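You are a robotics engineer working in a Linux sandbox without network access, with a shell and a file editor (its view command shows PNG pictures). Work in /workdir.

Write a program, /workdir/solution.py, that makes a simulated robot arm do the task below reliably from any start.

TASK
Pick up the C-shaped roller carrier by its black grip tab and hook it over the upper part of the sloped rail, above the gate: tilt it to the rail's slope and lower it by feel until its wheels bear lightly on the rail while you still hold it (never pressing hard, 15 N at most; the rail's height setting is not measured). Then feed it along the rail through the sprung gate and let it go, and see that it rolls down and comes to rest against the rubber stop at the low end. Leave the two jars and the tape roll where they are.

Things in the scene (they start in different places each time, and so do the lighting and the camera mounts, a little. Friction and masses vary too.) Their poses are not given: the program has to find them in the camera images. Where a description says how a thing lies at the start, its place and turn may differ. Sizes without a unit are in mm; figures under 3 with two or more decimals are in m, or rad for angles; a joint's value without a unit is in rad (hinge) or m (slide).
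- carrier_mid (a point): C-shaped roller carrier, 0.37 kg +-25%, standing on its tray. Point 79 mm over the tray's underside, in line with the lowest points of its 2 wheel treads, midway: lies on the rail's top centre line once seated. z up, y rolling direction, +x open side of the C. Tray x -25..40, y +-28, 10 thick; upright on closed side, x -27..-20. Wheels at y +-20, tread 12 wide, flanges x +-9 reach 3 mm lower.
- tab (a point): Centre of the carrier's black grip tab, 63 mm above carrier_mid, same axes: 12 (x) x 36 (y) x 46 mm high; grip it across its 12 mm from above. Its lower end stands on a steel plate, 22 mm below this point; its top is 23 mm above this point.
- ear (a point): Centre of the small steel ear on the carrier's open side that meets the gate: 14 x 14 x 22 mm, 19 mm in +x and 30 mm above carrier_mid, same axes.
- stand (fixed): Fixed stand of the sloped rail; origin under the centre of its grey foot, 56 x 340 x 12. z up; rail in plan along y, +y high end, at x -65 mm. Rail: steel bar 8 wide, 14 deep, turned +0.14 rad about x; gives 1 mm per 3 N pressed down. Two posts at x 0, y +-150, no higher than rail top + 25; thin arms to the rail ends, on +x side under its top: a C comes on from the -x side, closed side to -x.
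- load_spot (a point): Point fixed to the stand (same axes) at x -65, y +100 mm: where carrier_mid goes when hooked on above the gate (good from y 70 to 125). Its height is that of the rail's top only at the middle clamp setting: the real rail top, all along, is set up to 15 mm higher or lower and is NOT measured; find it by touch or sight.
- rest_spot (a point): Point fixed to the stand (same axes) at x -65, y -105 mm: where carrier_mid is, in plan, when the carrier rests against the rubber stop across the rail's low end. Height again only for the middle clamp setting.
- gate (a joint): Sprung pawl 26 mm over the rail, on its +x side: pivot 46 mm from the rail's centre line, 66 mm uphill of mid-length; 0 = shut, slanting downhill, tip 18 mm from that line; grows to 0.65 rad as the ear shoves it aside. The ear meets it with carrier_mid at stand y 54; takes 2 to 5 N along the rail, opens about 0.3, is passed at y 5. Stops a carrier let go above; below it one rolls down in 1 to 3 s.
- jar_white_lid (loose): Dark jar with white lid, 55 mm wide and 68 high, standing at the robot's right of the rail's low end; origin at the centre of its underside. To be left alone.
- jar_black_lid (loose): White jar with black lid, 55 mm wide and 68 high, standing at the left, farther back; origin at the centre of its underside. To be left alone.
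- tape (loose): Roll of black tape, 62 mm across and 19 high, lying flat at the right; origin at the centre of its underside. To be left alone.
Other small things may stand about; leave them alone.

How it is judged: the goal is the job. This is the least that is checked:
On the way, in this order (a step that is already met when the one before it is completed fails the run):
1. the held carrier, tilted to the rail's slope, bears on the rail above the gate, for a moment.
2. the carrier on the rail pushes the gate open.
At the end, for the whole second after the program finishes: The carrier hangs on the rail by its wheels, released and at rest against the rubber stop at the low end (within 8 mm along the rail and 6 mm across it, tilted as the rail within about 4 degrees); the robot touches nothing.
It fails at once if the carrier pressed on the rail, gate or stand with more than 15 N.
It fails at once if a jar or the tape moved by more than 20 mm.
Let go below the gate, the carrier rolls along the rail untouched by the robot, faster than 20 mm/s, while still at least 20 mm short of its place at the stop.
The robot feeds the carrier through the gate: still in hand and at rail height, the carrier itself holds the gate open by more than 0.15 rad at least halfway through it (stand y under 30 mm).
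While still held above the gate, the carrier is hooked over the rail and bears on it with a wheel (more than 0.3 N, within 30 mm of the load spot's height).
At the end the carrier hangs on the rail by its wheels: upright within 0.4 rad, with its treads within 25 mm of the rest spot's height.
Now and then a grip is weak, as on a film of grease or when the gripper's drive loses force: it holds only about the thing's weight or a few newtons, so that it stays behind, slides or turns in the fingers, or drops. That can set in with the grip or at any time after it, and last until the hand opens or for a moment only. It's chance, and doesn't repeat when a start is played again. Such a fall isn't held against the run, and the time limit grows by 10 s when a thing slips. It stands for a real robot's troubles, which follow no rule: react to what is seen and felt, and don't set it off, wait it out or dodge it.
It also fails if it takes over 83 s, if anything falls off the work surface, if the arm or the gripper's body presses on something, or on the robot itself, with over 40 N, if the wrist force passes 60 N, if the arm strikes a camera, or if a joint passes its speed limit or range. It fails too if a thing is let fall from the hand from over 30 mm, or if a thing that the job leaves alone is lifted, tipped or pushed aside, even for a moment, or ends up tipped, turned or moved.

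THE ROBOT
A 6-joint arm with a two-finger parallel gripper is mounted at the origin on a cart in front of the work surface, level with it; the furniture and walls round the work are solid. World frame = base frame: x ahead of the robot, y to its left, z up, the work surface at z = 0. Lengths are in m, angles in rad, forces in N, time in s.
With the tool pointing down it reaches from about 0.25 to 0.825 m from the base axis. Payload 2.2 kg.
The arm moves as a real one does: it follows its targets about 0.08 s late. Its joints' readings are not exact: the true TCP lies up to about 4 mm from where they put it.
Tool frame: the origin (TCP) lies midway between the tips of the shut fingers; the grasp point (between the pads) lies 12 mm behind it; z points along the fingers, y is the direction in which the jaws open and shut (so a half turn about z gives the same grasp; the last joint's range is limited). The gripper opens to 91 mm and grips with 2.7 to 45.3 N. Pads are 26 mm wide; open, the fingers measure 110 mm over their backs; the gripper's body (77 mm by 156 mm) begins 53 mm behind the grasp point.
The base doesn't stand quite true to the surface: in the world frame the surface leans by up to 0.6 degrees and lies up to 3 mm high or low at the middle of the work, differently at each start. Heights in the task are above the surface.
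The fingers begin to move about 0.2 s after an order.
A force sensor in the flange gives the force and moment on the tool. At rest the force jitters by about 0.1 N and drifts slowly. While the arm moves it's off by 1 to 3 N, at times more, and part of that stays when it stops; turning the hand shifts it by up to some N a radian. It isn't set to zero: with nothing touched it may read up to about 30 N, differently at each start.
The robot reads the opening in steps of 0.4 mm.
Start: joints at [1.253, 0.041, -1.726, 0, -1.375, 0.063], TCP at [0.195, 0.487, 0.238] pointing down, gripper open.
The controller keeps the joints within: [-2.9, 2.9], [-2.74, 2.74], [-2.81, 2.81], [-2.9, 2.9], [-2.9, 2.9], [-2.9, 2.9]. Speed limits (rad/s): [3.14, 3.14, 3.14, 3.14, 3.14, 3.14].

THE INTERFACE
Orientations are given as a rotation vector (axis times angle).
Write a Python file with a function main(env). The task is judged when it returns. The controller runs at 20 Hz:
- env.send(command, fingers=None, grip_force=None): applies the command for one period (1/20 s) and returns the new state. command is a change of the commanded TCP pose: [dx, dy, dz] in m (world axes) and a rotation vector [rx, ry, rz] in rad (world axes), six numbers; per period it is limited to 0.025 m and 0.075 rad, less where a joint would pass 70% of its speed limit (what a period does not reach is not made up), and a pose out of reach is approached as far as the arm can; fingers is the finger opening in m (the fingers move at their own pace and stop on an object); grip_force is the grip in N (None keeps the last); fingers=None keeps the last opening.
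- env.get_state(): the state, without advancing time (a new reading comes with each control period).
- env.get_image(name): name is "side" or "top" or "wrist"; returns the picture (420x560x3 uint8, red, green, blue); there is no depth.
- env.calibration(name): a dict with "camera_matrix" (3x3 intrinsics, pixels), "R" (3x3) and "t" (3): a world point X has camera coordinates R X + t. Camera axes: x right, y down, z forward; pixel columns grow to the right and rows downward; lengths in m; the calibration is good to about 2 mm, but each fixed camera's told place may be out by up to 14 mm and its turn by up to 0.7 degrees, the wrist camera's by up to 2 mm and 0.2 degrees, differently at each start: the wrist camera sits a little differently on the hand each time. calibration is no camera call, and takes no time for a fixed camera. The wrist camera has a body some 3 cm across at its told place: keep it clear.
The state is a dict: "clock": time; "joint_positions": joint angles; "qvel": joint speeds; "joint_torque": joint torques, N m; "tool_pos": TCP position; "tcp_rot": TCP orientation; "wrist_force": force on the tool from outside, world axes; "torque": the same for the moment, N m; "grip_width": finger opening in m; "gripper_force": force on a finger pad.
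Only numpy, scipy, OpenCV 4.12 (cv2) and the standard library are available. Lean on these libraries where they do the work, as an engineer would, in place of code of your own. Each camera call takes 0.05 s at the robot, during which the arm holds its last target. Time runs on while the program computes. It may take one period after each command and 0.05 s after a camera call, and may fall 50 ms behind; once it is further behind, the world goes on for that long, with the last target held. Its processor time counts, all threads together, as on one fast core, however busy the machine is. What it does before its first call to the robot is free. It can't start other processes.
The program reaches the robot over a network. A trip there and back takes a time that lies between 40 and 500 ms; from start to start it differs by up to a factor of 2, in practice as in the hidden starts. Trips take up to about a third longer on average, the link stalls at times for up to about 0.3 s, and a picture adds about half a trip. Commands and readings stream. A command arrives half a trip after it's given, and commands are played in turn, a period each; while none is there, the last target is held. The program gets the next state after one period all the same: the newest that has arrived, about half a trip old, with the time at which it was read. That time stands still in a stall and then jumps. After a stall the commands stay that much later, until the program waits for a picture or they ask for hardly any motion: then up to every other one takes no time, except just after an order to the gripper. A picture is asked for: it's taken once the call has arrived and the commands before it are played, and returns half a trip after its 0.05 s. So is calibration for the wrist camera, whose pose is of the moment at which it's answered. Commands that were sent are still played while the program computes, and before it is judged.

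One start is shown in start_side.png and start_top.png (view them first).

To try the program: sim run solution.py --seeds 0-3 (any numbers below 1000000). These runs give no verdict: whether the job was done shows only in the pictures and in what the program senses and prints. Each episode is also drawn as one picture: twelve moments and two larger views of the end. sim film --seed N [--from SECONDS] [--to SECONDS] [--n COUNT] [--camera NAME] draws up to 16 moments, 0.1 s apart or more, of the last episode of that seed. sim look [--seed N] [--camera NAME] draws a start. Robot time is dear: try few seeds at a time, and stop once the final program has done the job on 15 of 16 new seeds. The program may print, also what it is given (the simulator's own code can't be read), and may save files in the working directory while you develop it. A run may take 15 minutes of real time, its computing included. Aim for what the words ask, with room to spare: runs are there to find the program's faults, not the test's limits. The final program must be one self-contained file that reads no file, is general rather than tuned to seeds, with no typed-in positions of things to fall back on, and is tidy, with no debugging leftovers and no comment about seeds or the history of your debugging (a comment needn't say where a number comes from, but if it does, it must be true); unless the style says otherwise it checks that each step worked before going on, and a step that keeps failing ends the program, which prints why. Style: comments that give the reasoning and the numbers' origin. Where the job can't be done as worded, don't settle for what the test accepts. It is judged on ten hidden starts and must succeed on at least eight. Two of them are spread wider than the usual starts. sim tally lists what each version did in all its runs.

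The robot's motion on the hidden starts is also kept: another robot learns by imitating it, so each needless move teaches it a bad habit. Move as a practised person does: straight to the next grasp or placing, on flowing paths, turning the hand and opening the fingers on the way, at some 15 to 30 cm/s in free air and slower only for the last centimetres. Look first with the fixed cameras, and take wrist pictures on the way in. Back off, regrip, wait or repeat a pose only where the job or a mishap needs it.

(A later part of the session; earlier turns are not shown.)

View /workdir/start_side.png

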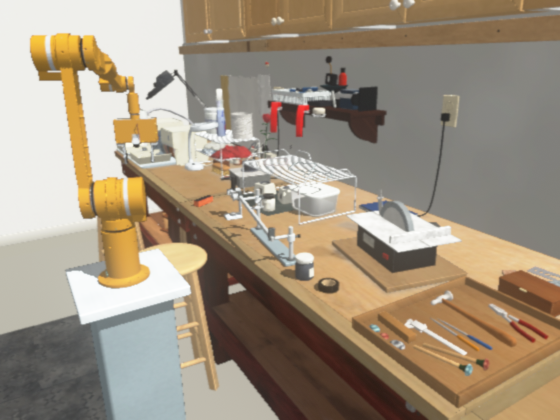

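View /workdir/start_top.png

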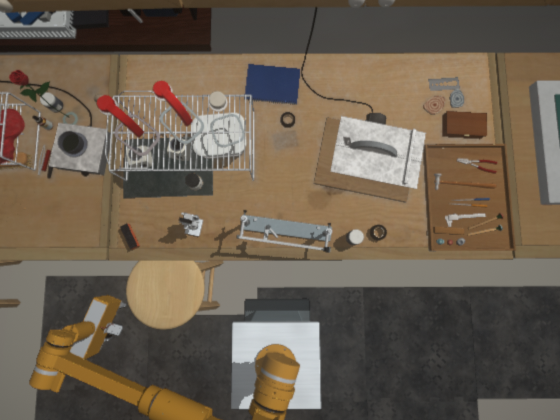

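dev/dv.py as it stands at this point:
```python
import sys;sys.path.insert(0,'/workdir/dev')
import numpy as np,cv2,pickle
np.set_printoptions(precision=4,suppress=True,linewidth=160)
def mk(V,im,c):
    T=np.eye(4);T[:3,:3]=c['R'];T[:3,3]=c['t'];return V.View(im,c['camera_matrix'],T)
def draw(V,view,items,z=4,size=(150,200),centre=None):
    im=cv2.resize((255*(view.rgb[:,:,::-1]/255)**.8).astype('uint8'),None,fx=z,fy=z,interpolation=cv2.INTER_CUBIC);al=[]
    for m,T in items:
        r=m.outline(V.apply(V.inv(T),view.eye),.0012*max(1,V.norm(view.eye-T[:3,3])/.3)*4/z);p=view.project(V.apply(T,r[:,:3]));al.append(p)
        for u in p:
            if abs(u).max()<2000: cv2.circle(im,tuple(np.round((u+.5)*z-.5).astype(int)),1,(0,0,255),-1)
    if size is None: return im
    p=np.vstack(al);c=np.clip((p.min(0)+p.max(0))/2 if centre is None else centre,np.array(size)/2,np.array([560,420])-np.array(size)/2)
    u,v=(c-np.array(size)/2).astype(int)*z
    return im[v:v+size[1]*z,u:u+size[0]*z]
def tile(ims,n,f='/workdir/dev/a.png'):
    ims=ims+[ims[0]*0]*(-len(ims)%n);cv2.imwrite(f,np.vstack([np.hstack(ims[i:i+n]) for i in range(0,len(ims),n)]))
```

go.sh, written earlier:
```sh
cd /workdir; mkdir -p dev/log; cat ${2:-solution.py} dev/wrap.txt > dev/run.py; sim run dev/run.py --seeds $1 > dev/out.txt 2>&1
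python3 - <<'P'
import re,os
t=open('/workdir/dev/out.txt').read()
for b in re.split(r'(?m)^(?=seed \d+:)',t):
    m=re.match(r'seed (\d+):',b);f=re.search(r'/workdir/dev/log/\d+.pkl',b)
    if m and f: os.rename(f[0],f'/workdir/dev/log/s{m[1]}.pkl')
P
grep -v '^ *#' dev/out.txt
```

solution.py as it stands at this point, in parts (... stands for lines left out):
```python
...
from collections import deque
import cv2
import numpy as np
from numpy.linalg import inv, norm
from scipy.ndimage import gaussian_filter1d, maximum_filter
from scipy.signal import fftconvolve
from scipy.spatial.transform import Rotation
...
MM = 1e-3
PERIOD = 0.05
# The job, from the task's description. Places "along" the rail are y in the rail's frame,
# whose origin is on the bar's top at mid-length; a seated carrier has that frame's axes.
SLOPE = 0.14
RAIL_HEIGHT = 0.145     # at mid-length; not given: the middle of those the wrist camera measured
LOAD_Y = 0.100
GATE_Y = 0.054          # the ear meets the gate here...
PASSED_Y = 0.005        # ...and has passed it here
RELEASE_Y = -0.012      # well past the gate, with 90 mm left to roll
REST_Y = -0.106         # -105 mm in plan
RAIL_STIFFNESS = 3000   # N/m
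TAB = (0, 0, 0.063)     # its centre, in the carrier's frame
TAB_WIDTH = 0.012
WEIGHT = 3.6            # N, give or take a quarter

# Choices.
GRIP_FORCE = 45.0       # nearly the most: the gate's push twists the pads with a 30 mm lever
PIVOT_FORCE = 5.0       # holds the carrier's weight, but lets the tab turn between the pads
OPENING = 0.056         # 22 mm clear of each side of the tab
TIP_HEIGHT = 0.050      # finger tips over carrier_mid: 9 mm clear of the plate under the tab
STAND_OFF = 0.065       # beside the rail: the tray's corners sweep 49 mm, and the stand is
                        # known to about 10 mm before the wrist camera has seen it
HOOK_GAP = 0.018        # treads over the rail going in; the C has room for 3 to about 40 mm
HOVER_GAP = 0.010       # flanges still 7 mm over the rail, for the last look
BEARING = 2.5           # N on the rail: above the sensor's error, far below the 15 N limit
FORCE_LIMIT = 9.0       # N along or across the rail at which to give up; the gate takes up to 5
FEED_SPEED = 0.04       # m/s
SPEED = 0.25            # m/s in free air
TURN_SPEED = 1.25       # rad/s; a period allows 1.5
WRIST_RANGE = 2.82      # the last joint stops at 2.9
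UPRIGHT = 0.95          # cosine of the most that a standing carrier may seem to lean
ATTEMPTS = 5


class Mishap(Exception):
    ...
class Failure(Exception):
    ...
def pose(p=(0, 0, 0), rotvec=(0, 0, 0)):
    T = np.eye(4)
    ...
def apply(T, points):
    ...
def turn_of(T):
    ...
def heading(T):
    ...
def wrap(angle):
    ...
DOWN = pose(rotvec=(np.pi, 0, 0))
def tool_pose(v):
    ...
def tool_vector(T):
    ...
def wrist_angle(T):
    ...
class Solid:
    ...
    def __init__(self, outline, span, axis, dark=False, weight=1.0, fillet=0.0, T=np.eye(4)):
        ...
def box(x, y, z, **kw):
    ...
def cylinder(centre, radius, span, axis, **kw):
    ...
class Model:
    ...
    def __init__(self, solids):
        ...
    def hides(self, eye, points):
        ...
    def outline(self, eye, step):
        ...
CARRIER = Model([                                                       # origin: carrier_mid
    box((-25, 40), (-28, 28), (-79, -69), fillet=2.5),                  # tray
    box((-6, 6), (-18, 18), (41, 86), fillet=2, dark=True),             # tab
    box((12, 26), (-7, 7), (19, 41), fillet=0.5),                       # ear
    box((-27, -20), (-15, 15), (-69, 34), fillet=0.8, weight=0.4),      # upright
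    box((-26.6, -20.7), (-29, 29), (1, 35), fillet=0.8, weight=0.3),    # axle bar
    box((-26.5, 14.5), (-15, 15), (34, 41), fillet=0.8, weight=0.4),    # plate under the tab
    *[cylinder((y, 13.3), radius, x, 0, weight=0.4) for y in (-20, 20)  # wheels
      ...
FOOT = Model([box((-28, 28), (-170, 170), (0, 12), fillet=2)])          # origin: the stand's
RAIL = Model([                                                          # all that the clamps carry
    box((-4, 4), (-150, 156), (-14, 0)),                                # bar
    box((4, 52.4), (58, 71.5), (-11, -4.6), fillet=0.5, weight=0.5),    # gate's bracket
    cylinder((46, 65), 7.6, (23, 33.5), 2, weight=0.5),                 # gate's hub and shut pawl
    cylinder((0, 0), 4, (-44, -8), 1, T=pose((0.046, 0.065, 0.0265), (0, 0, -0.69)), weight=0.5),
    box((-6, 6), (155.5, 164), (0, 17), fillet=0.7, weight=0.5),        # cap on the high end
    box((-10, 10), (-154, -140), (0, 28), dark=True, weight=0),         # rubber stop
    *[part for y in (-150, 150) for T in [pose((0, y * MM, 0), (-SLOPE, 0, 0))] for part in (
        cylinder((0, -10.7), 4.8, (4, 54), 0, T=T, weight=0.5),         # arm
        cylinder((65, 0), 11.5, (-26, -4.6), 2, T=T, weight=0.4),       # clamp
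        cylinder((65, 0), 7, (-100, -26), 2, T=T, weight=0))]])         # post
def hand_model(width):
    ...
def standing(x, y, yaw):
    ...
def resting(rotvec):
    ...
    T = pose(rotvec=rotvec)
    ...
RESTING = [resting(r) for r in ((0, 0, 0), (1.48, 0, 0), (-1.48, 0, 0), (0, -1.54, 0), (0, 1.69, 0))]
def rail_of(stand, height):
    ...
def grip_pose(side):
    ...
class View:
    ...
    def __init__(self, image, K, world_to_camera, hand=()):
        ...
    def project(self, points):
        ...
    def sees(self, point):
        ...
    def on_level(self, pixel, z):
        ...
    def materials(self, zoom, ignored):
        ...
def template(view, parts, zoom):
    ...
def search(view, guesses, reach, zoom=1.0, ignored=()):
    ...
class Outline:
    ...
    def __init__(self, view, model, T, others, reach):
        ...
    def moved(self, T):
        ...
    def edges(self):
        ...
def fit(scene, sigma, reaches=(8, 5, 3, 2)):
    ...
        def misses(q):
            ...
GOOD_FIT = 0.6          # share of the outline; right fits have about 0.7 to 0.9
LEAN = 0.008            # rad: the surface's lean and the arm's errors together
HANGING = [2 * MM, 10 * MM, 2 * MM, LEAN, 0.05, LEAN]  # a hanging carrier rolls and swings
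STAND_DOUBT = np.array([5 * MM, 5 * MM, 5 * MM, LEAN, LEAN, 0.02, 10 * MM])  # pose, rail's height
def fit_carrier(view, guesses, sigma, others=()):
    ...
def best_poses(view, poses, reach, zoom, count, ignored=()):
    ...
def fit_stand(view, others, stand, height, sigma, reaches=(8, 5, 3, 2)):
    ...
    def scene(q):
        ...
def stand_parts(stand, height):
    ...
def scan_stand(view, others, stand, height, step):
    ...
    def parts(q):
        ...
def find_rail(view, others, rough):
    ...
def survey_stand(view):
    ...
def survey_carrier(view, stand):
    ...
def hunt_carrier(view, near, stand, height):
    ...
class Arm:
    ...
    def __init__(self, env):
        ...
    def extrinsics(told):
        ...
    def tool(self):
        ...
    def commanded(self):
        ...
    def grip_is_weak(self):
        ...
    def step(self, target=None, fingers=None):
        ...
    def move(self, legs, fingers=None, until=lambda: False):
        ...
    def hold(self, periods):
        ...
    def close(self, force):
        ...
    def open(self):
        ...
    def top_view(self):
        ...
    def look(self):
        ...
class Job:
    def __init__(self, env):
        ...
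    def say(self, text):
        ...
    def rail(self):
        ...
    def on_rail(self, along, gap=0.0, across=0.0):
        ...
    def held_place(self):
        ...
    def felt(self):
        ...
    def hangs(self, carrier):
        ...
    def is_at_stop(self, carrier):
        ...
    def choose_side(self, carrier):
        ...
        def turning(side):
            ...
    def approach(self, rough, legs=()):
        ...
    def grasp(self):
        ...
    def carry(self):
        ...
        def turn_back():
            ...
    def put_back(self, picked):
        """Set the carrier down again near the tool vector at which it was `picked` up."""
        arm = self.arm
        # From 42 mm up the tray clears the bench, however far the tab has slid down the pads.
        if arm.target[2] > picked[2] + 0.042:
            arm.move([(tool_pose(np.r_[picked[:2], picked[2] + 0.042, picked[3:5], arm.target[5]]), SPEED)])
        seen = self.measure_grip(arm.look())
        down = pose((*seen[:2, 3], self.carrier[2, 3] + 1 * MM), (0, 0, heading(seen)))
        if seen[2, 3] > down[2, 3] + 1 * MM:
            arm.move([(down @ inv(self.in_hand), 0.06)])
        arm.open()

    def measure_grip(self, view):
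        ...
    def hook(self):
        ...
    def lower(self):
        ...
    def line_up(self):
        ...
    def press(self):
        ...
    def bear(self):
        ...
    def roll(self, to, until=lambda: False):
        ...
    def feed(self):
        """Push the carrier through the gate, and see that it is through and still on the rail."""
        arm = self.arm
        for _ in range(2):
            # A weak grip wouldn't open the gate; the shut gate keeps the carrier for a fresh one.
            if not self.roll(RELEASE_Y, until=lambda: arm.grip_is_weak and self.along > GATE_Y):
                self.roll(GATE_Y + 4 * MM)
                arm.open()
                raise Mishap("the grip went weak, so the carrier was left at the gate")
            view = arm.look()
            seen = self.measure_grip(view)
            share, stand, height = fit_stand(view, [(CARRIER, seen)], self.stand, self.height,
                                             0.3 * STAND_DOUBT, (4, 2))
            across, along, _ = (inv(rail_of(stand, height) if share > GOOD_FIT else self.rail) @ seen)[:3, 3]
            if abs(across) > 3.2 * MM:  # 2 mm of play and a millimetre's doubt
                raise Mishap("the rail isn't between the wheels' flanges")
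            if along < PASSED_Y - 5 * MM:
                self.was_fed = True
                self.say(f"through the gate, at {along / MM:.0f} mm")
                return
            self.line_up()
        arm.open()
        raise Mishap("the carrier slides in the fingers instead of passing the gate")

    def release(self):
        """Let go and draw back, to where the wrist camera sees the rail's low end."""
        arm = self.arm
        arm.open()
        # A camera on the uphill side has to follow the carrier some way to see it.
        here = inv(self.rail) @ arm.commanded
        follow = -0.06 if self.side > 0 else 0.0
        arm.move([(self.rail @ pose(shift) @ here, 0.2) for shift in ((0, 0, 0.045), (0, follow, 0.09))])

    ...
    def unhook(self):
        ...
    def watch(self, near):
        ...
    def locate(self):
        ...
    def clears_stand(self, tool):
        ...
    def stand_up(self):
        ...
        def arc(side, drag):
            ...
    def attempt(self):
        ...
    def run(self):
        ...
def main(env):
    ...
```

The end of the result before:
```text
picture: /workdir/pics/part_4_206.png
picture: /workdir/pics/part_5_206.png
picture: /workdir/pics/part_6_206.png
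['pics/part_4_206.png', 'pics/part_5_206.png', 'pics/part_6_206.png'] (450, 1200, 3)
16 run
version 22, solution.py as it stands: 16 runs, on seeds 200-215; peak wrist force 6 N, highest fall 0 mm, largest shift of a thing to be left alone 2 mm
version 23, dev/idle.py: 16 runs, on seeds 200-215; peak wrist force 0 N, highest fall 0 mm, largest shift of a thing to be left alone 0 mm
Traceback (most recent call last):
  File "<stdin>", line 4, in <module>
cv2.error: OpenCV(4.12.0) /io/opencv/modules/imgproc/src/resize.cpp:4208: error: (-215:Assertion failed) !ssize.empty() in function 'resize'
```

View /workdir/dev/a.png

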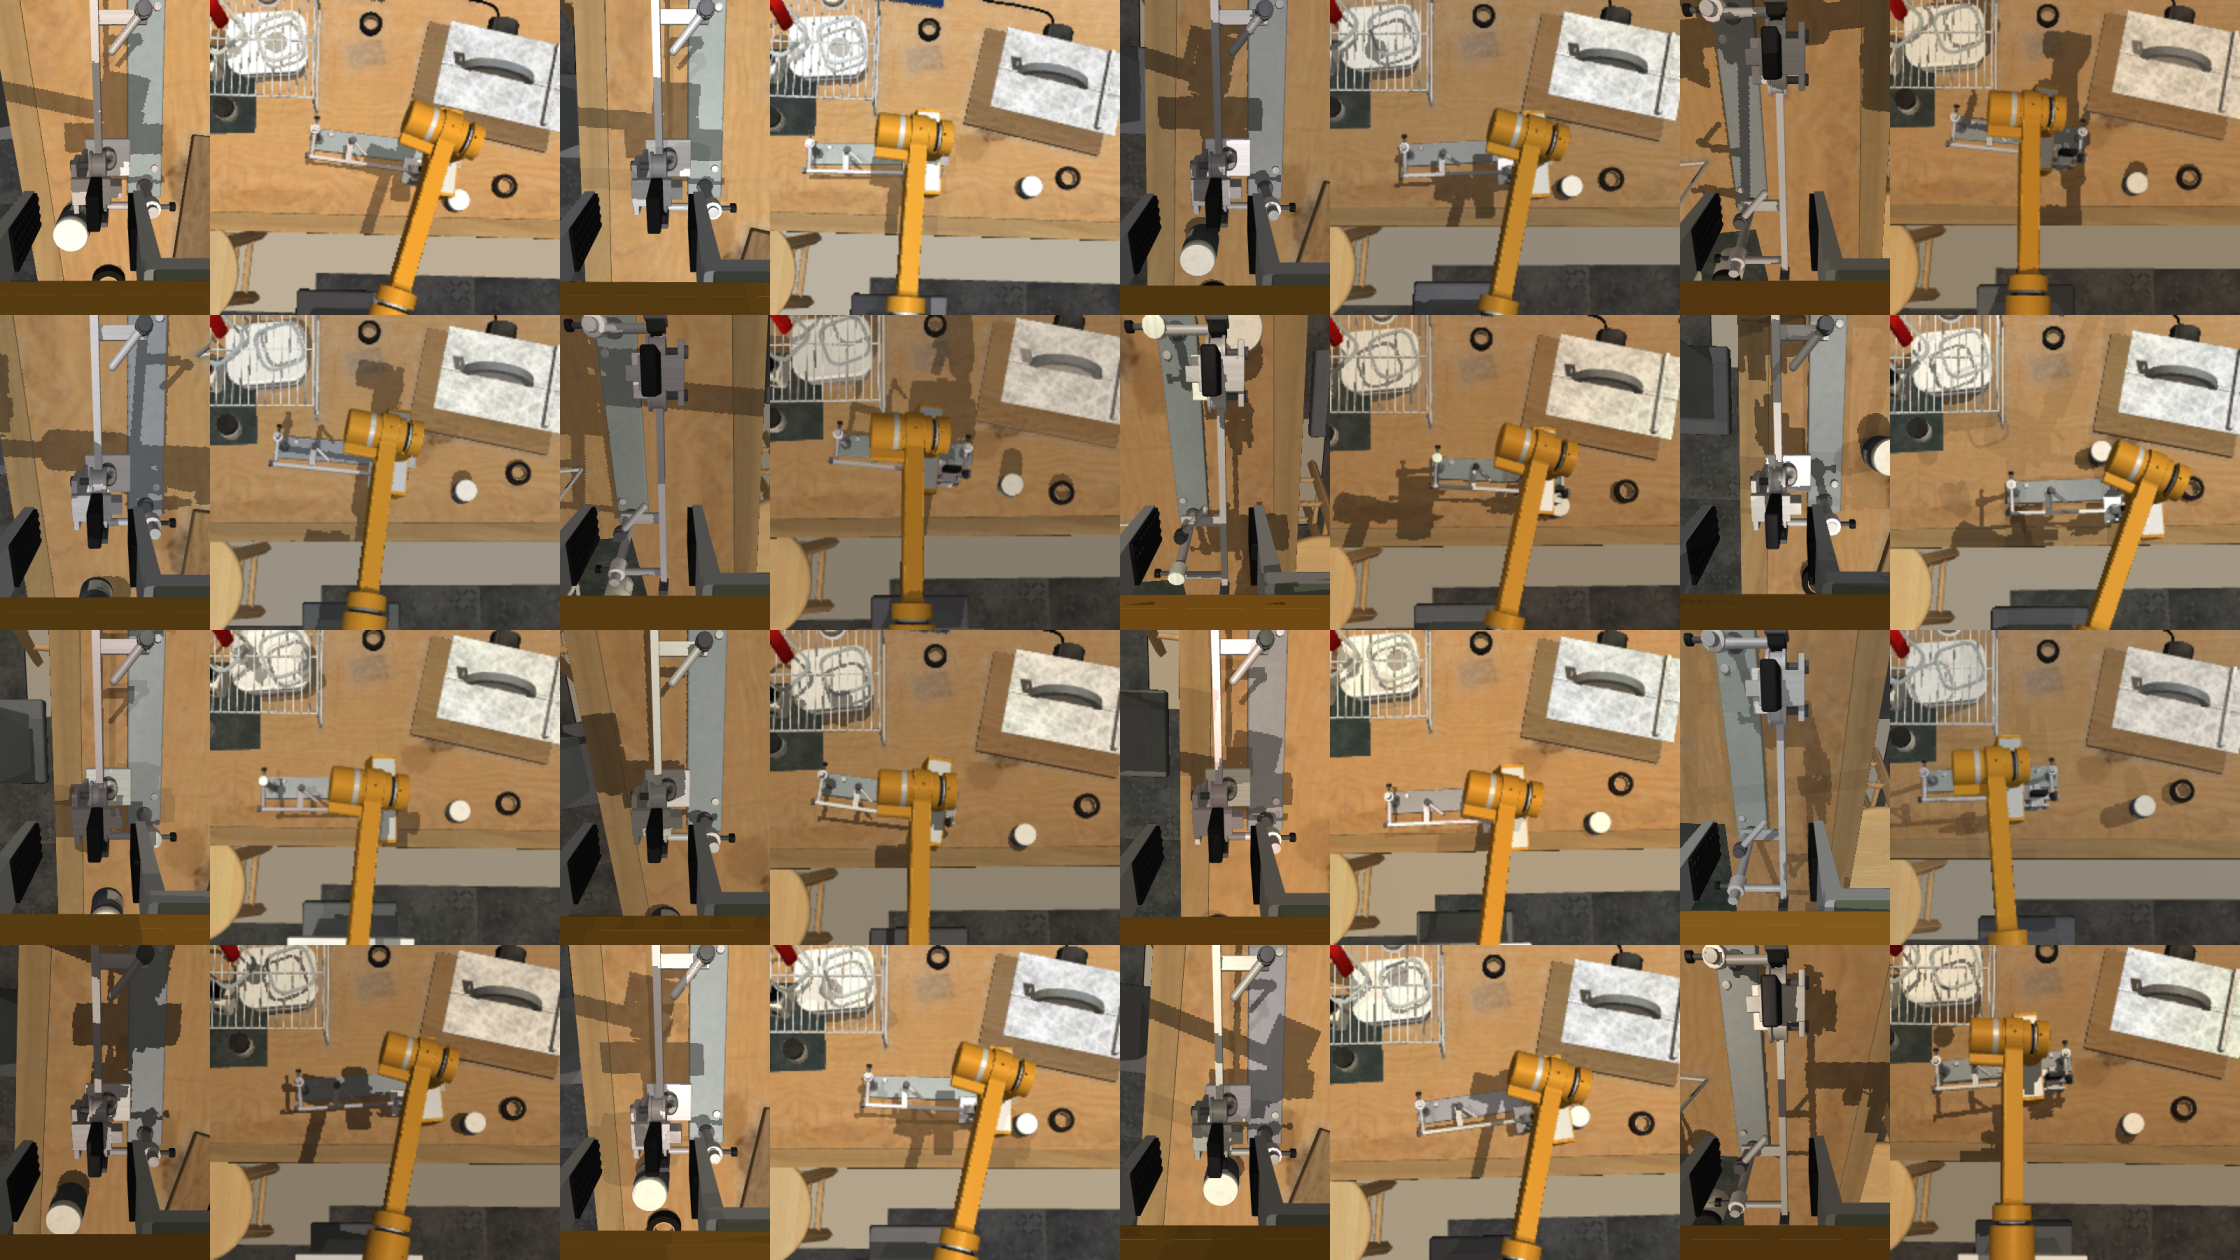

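```bash
cd /workdir; python3 - <<'E'
import cv2,glob,os,numpy as np
ims=[cv2.imread(f'pics/part_{i}_206.png') for i in (4,5,6)]
cr=[cv2.resize(i[255:310,298:365],(603,495),interpolation=cv2.INTER_CUBIC) for i in ims]
d=lambda a,b:cv2.convertScaleAbs(cv2.absdiff(a,b),alpha=4)
cv2.imwrite('dev/a.png',np.vstack([np.hstack(cr),np.hstack([cr[0]*0,d(cr[0],cr[1]),d(cr[1],cr[2])])]))
o=[]
for s in range(200,216):
    im=cv2.imread(sorted(glob.glob(f'pics/film_*_{s}.png'),key=os.path.getmtime)[0]);a=im[0:225,0:300];b=im[450:675,900:1200]
    o.append(cv2.resize(d(a,b)[95:175,100:220],None,fx=4,fy=4,interpolation=cv2.INTER_NEAREST))
cv2.imwrite('dev/b.png',np.vstack([np.hstack(o[i:i+4]) for i in range(0,16,4)]))
E
```

View /workdir/dev/a.png

View /workdir/dev/b.png

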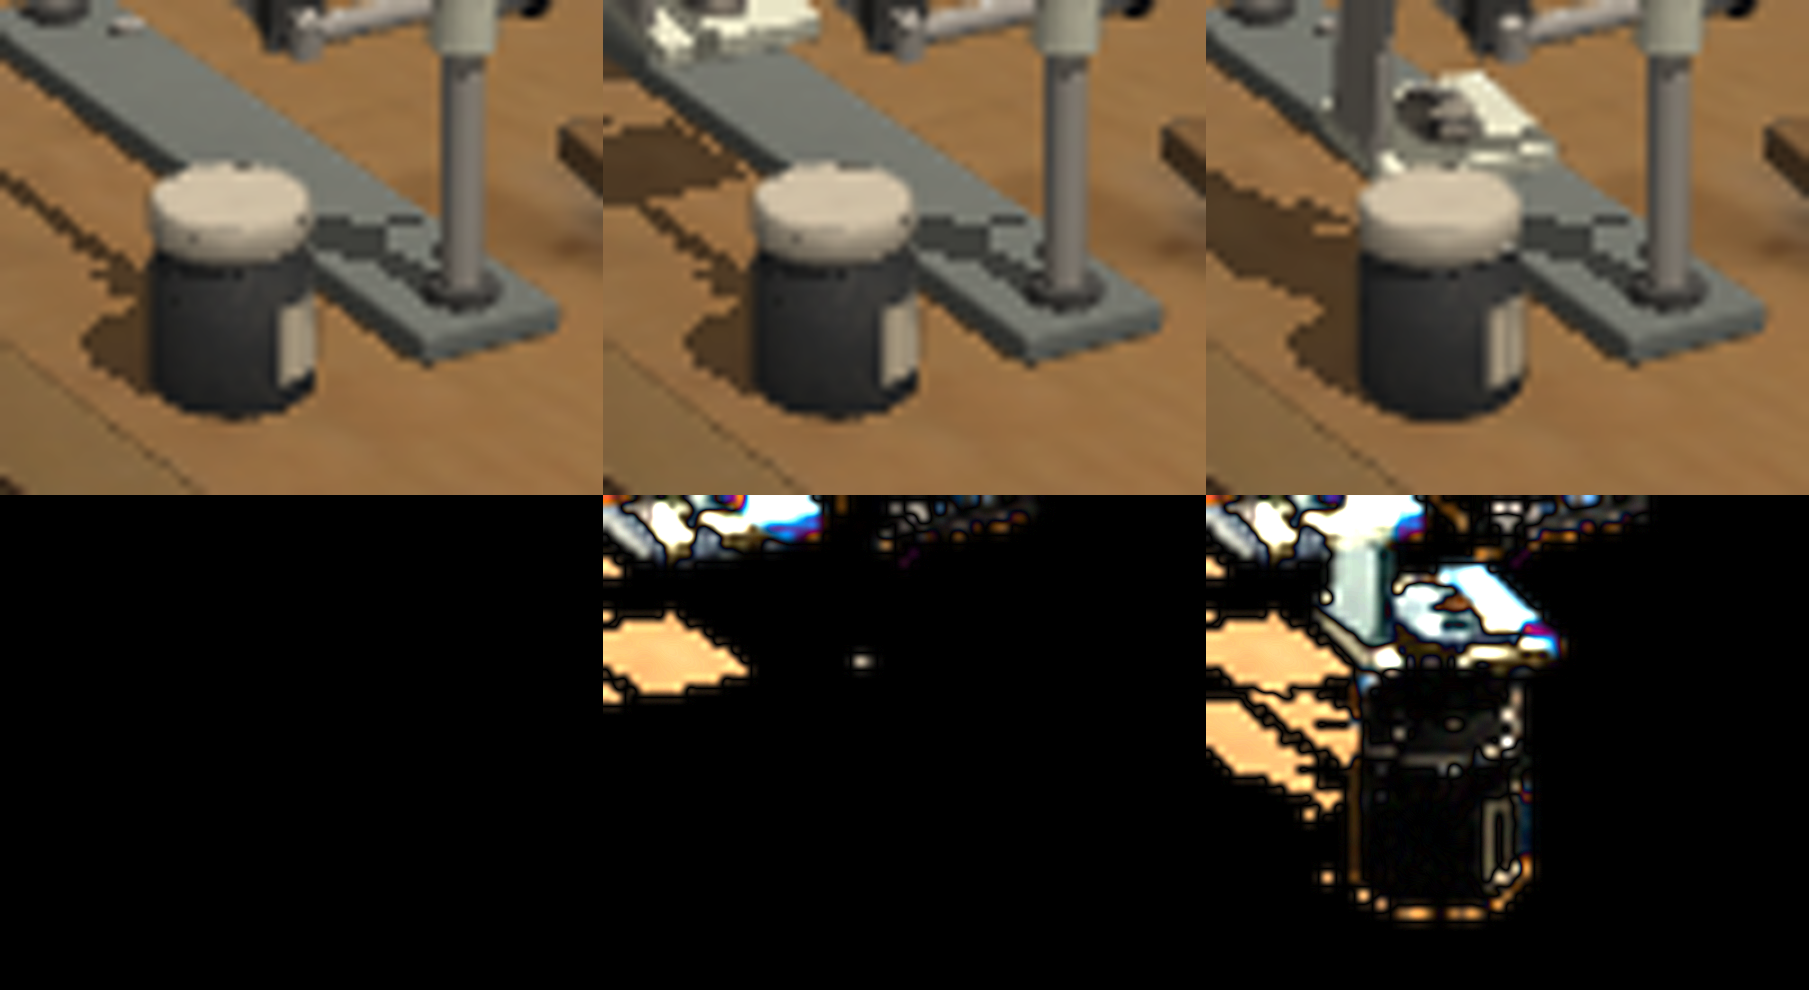

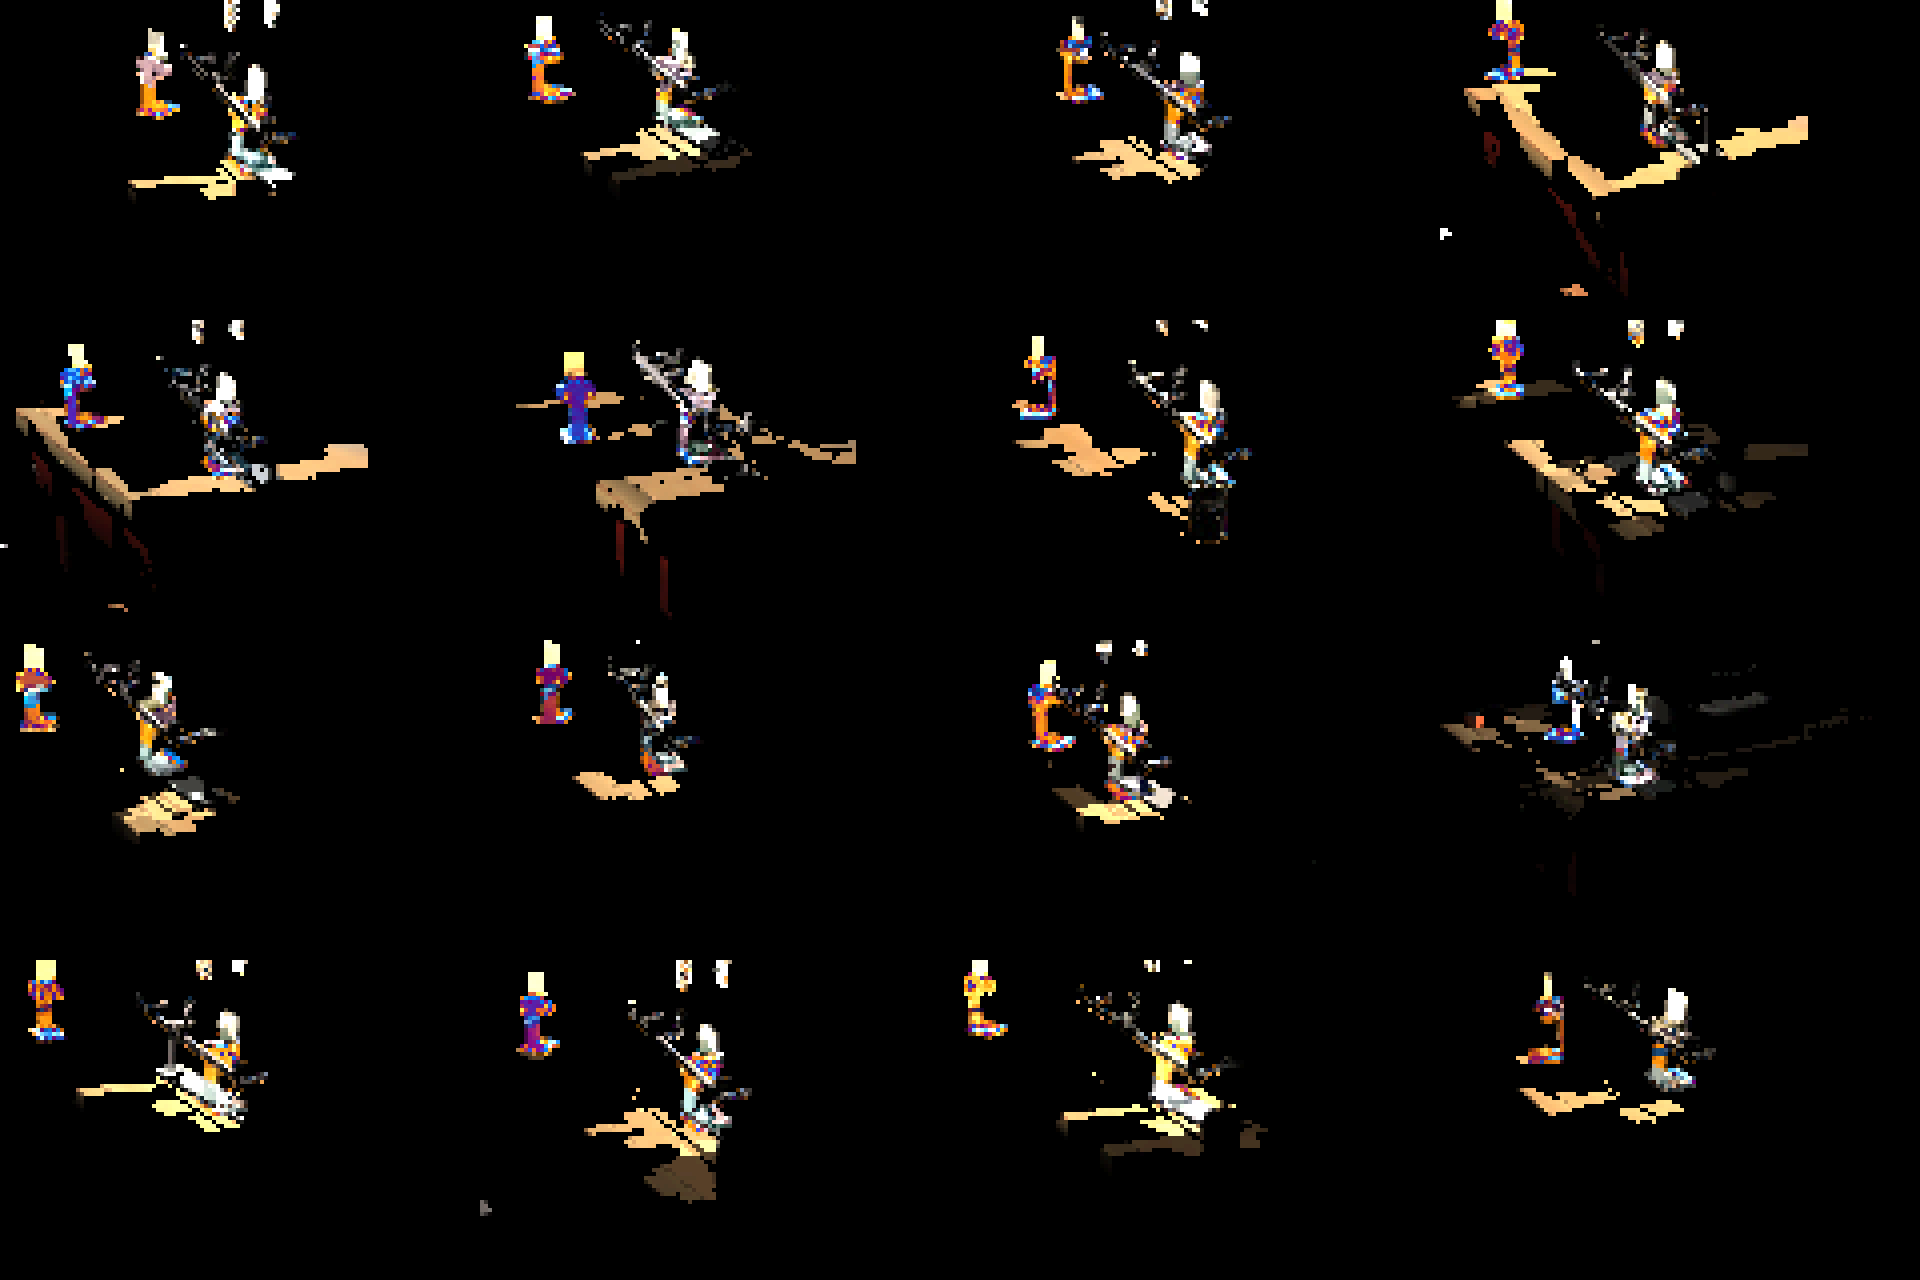

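```bash
cd /workdir; cp solution.py dev/v22.py; python3 - <<'E'
s=open('solution.py').read()
def R(a,b):
    global s
    assert a in s,a
    s=s.replace(a,b)
R("RELEASE_Y = -0.012      # well past the gate, with 90 mm left to roll\n","")
R("FEED_SPEED = 0.04       # m/s\n","""FEED_SPEED = 0.05       # m/s
RELEASE_Y = -0.066      # leaves 40 mm to roll: a longer run ends in a harder knock on the stop,
                        # which swings the tray forward, where a jar may stand
""")
R('''            if along < PASSED_Y - 5 * MM:
''','''            if abs(along - RELEASE_Y) < 6 * MM:  # else it has slid in the fingers
''')
R('''        # A camera on the uphill side has to follow the carrier some way to see it.
        here = inv(self.rail) @ arm.commanded
        follow = -0.06 if self.side > 0 else 0.0
        arm.move([(self.rail @ pose(shift) @ here, 0.2) for shift in ((0, 0, 0.045), (0, follow, 0.09))])
''','''        arm.move([(pose(0.09 * self.rail[:3, 2]) @ arm.commanded, 0.2)])
''')
R('''        arm.open()
        raise Mishap("the carrier slides in the fingers instead of passing the gate")''','''        arm.open()
        raise Mishap("the carrier keeps sliding in the fingers instead of being fed")''')
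open('solution.py','w').write(s)
import cv2,glob,os,numpy as np
d=lambda a,b:cv2.convertScaleAbs(cv2.absdiff(a,b),alpha=4);o=[]
for s in range(100,108):
    im=cv2.imread(sorted(glob.glob(f'pics/film_*_{s}.png'),key=os.path.getmtime)[0]);a=im[0:225,0:300];b=im[450:675,900:1200]
    o.append(cv2.resize(np.vstack([b[95:175,100:220],d(a,b)[95:175,100:220]]),None,fx=4,fy=4,interpolation=cv2.INTER_NEAREST))
cv2.imwrite('dev/b.png',np.vstack([np.hstack(o[i:i+4]) for i in range(0,8,4)]))
E
sim run solution.py --seeds 206; sim tally | tail -1
```

View /workdir/dev/b.png

```text
seed 206: ran (18.22 s, 0.41 s of it while the program computed)
  peaks (forces smoothed over 0.04 s; joint_speed as a share of its limit): {'wrist_N': 5.31, 'joint_speed': 0.3}
  printed:
      2.2 s  the carrier stands at [0.48  0.415], fit 0.82
      8.4 s  hooked over the rail, which is set 149 mm high, fit 0.83
     10.3 s  the wheels touch, +1.8 mm from where they were expected to
     10.7 s  bearing on the rail with 2.2 N
     14.8 s  through the gate, at -64 mm
     16.9 s  done: the carrier rests against the stop
seed 206 drawn, picture: /workdir/pics/film_74_206.png
1 run
version 24, solution.py as it stands: 1 runs, on seeds 206; peak wrist force 5 N, highest fall 0 mm, largest shift of a thing to be left alone 2 mm
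```

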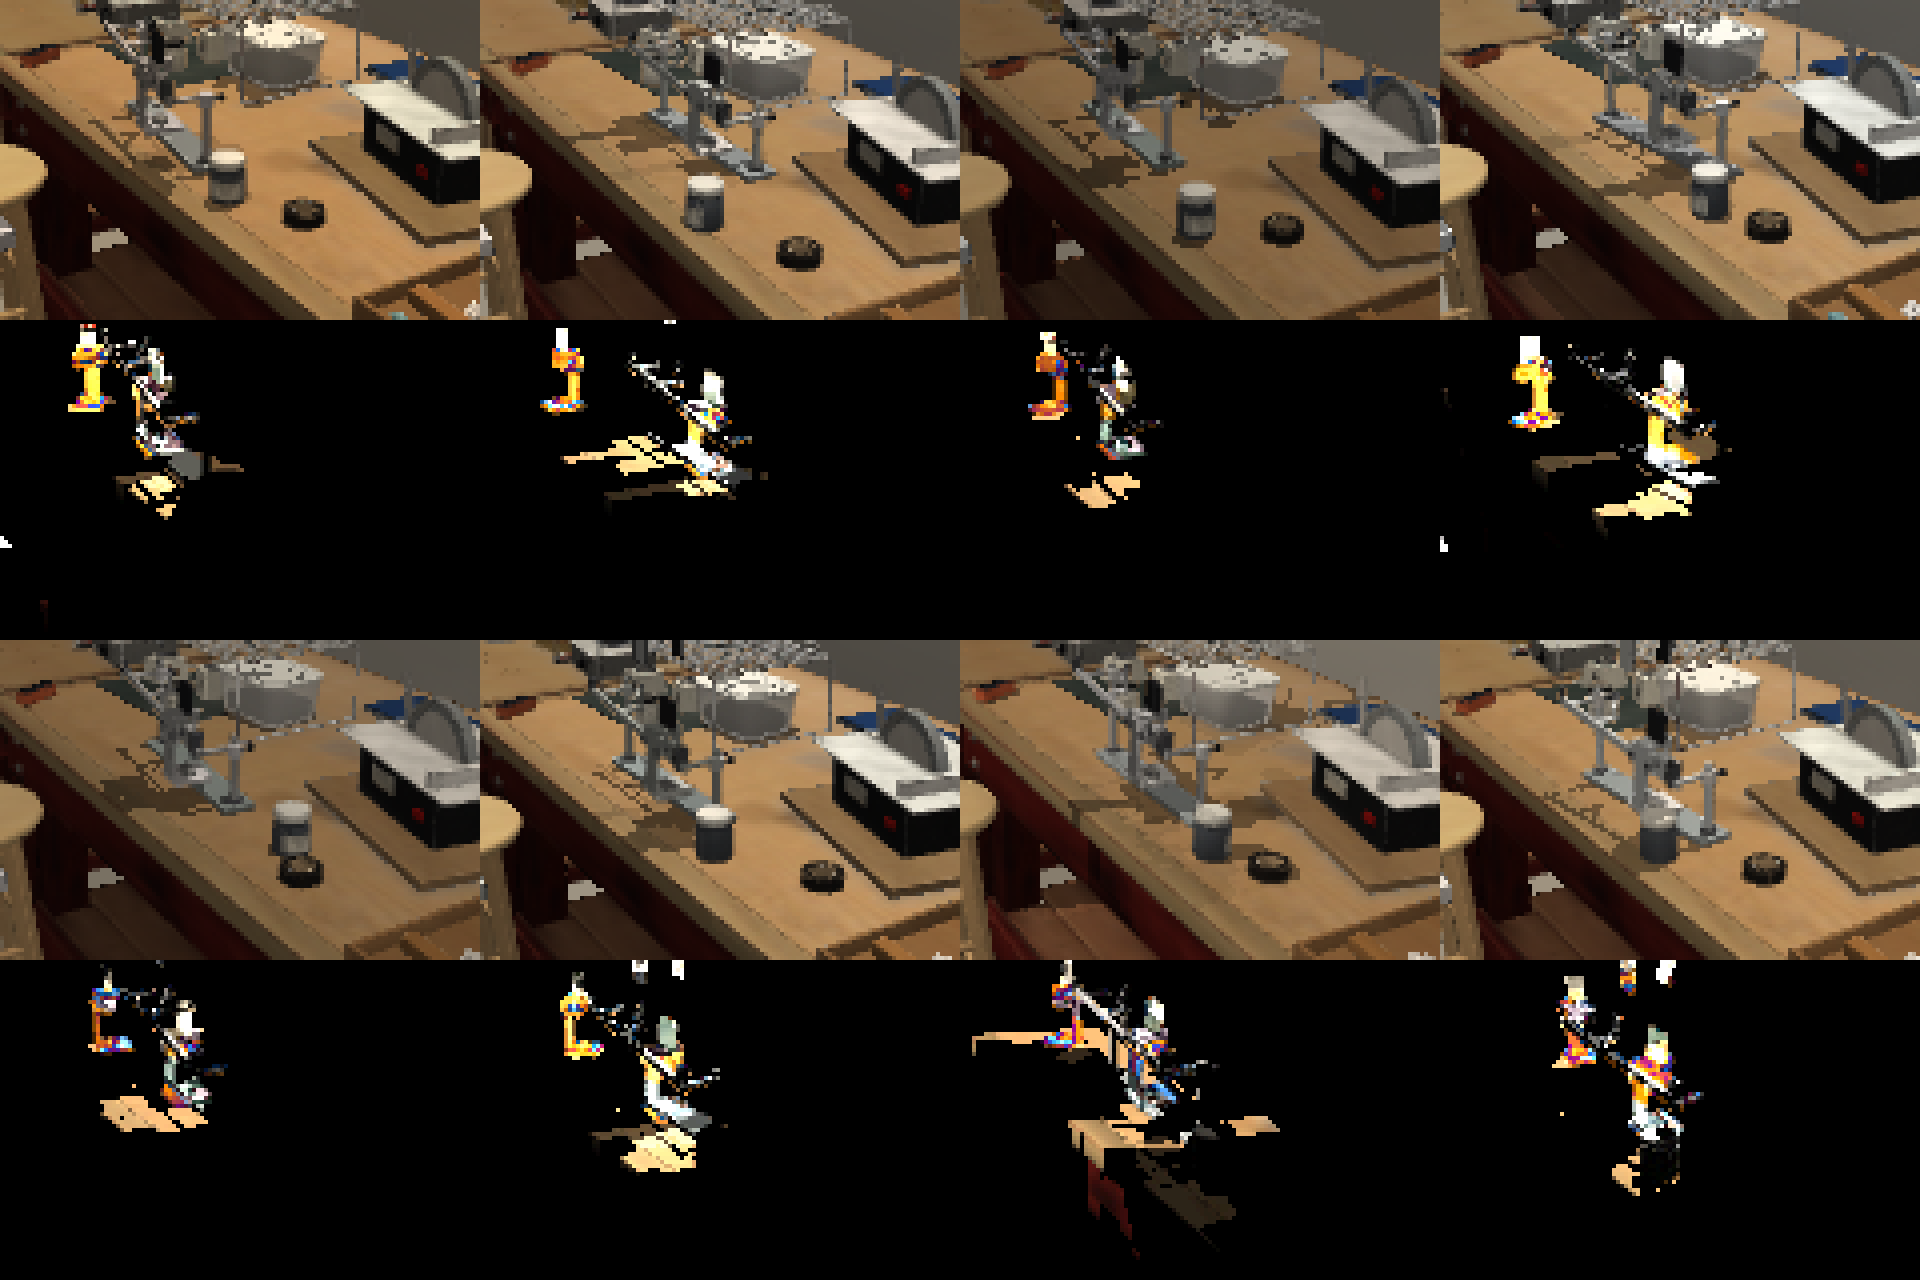

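```bash
cd /workdir; bash dev/go.sh 206 | tail -4; sim tally | tail -1; cp solution.py dev/tmp107.py; echo "# " >> dev/tmp107.py; bash dev/go.sh 107 dev/tmp107.py | tail -4; sim tally | tail -1; cd dev; cat > jar.py <<'E'
from dv import *
sys.path.insert(0,'/workdir');import solution as V
from solution import *
a=np.arange(40)*np.pi/20
def lid(r): return Model([Solid(np.c_[np.cos(a),np.sin(a)]*r,(56,67),2)])
ims=[]
for sd in (206,107):
    L=pickle.load(open(f'log/s{sd}.pkl','rb'));best={}
    for ft in L['fits']:
        for n,m,P,sh in ft:
            if sh>=best.get((n,m),(0,0))[1]: best[n,m]=(P,sh)
    S,R=best[4,'FOOT'][0],best[4,'RAIL'][0];M=lid(27.5);N=len(L['views'])-1
    for n in (4,N):
        im,K,T,tool,st=L['views'][n];v=View(im,K,T,[(hand_model(st['grip_width']),tool)]);C=best[n,'CARRIER'][0];res=[]
        for x in np.arange(-.12,-.04,.01):
            for y in np.arange(-.18,-.13,.01):
                q,[sh]=fit(lambda q:[(v,M,S@pose((x+q[0],y+q[1],0)),[(CARRIER,C),(RAIL,R)])],[.01,.01]);res.append((sh,x+q[0],y+q[1]))
        sh,x,y=max(res);rest=inv(S)@(C if n==N else R@pose((0,REST_Y,0)));t=apply(rest,CARRIER.solids[0].corners);lo,hi=t.min(0),t.max(0)
        dist=np.hypot(max(lo[0]-x,0,x-hi[0]),max(lo[1]-y,0,y-hi[1]))-.0275
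        print(sd,n,'share %.2f jar %.1f %.1f'%(sh,x*1e3,y*1e3),'tray',np.round(lo*1e3,1),np.round(hi*1e3,1),'clearance %.1f'%(dist*1e3),np.round(turn_of(inv(R)@C),3))
        ims.append(draw(V,v,[(M,S@pose((x,y,0))),(CARRIER,C)],z=2,size=(260,400),centre=(250,200)))
tile(ims,4)
E
python3 jar.py
```

View /workdir/dev/a.png

```text
     17.5 s  done: the carrier rests against the stop
    /workdir/dev/log/230275220.pkl
seed 206 drawn, picture: /workdir/pics/film_75_206.png
1 run
version 25, dev/run.py: 1 runs, on seeds 206; peak wrist force 6 N, highest fall 0 mm, largest shift of a thing to be left alone 2 mm
     17.8 s  done: the carrier rests against the stop
    /workdir/dev/log/230315766.pkl
seed 107 drawn, picture: /workdir/pics/film_76_107.png
1 run
version 26, dev/run.py: 1 runs, on seeds 107; peak wrist force 6 N, highest fall 0 mm, largest shift of a thing to be left alone 1 mm
206 4 share 0.50 jar -86.2 -148.3 tray [ -90.  -123.1   53.6] [-25.  -66.2  71.3] clearance -2.2 [-0.     0.001  0.003]
206 6 share 0.59 jar -86.2 -151.2 tray [ -89.5 -122.1   52.2] [-24.4 -65.2  70.9] clearance 1.6 [ 0.007  0.009 -0.   ]
107 4 share 0.00 jar -50.0 -140.0 tray [ -90.  -123.1   49.7] [-25.  -66.2  67.4] clearance -10.6 [ 0.001  0.002 -0.001]
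107 6 share 0.69 jar -91.4 -148.4 tray [ -91.  -122.7   44.1] [-25.7 -65.7  63.3] clearance -1.8 [ 0.01   0.014 -0.004]
```

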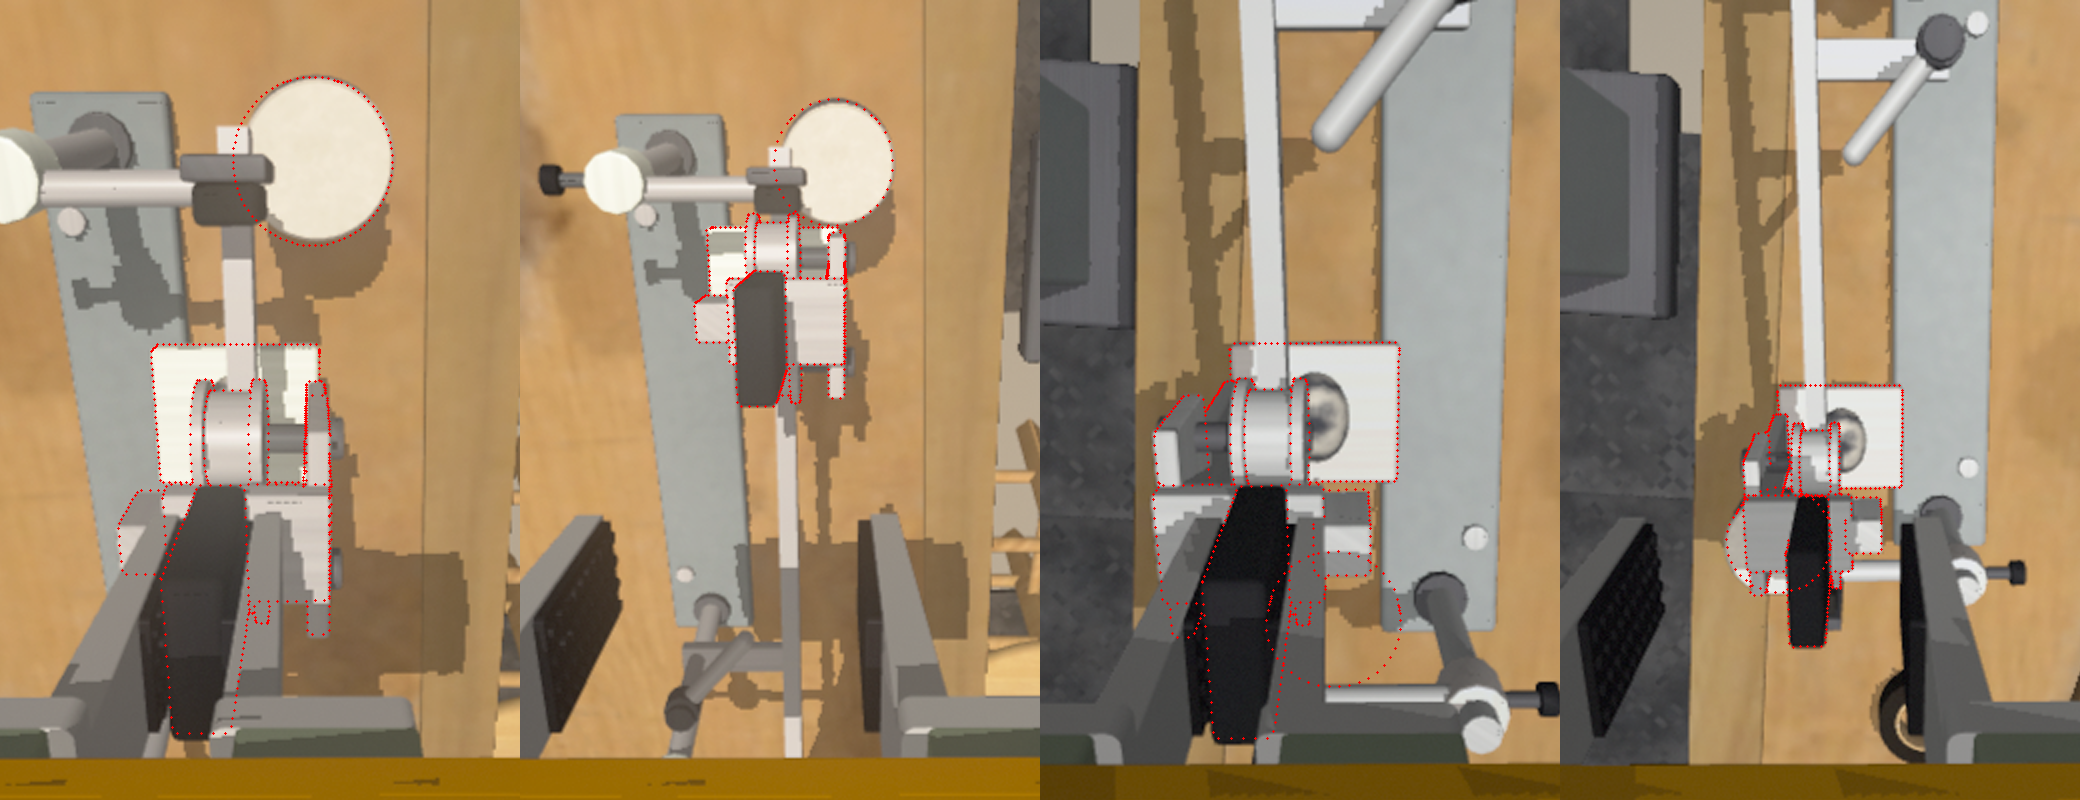

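```bash
cd /workdir; cp dev/v22.py solution.py; python3 -c "import ast;ast.parse(open('solution.py').read())"; sim tally | grep -n 'as it stands'; grep -n -i 'seed\|debug\|RELEASE_Y =' solution.py; rm -rf __pycache__
```

```text
9:version 22, solution.py as it stands: 16 runs, on seeds 200-215; peak wrist force 6 N, highest fall 0 mm, largest shift of a thing to be left alone 2 mm
32:RELEASE_Y = -0.012      # well past the gate, with 90 mm left to roll
```

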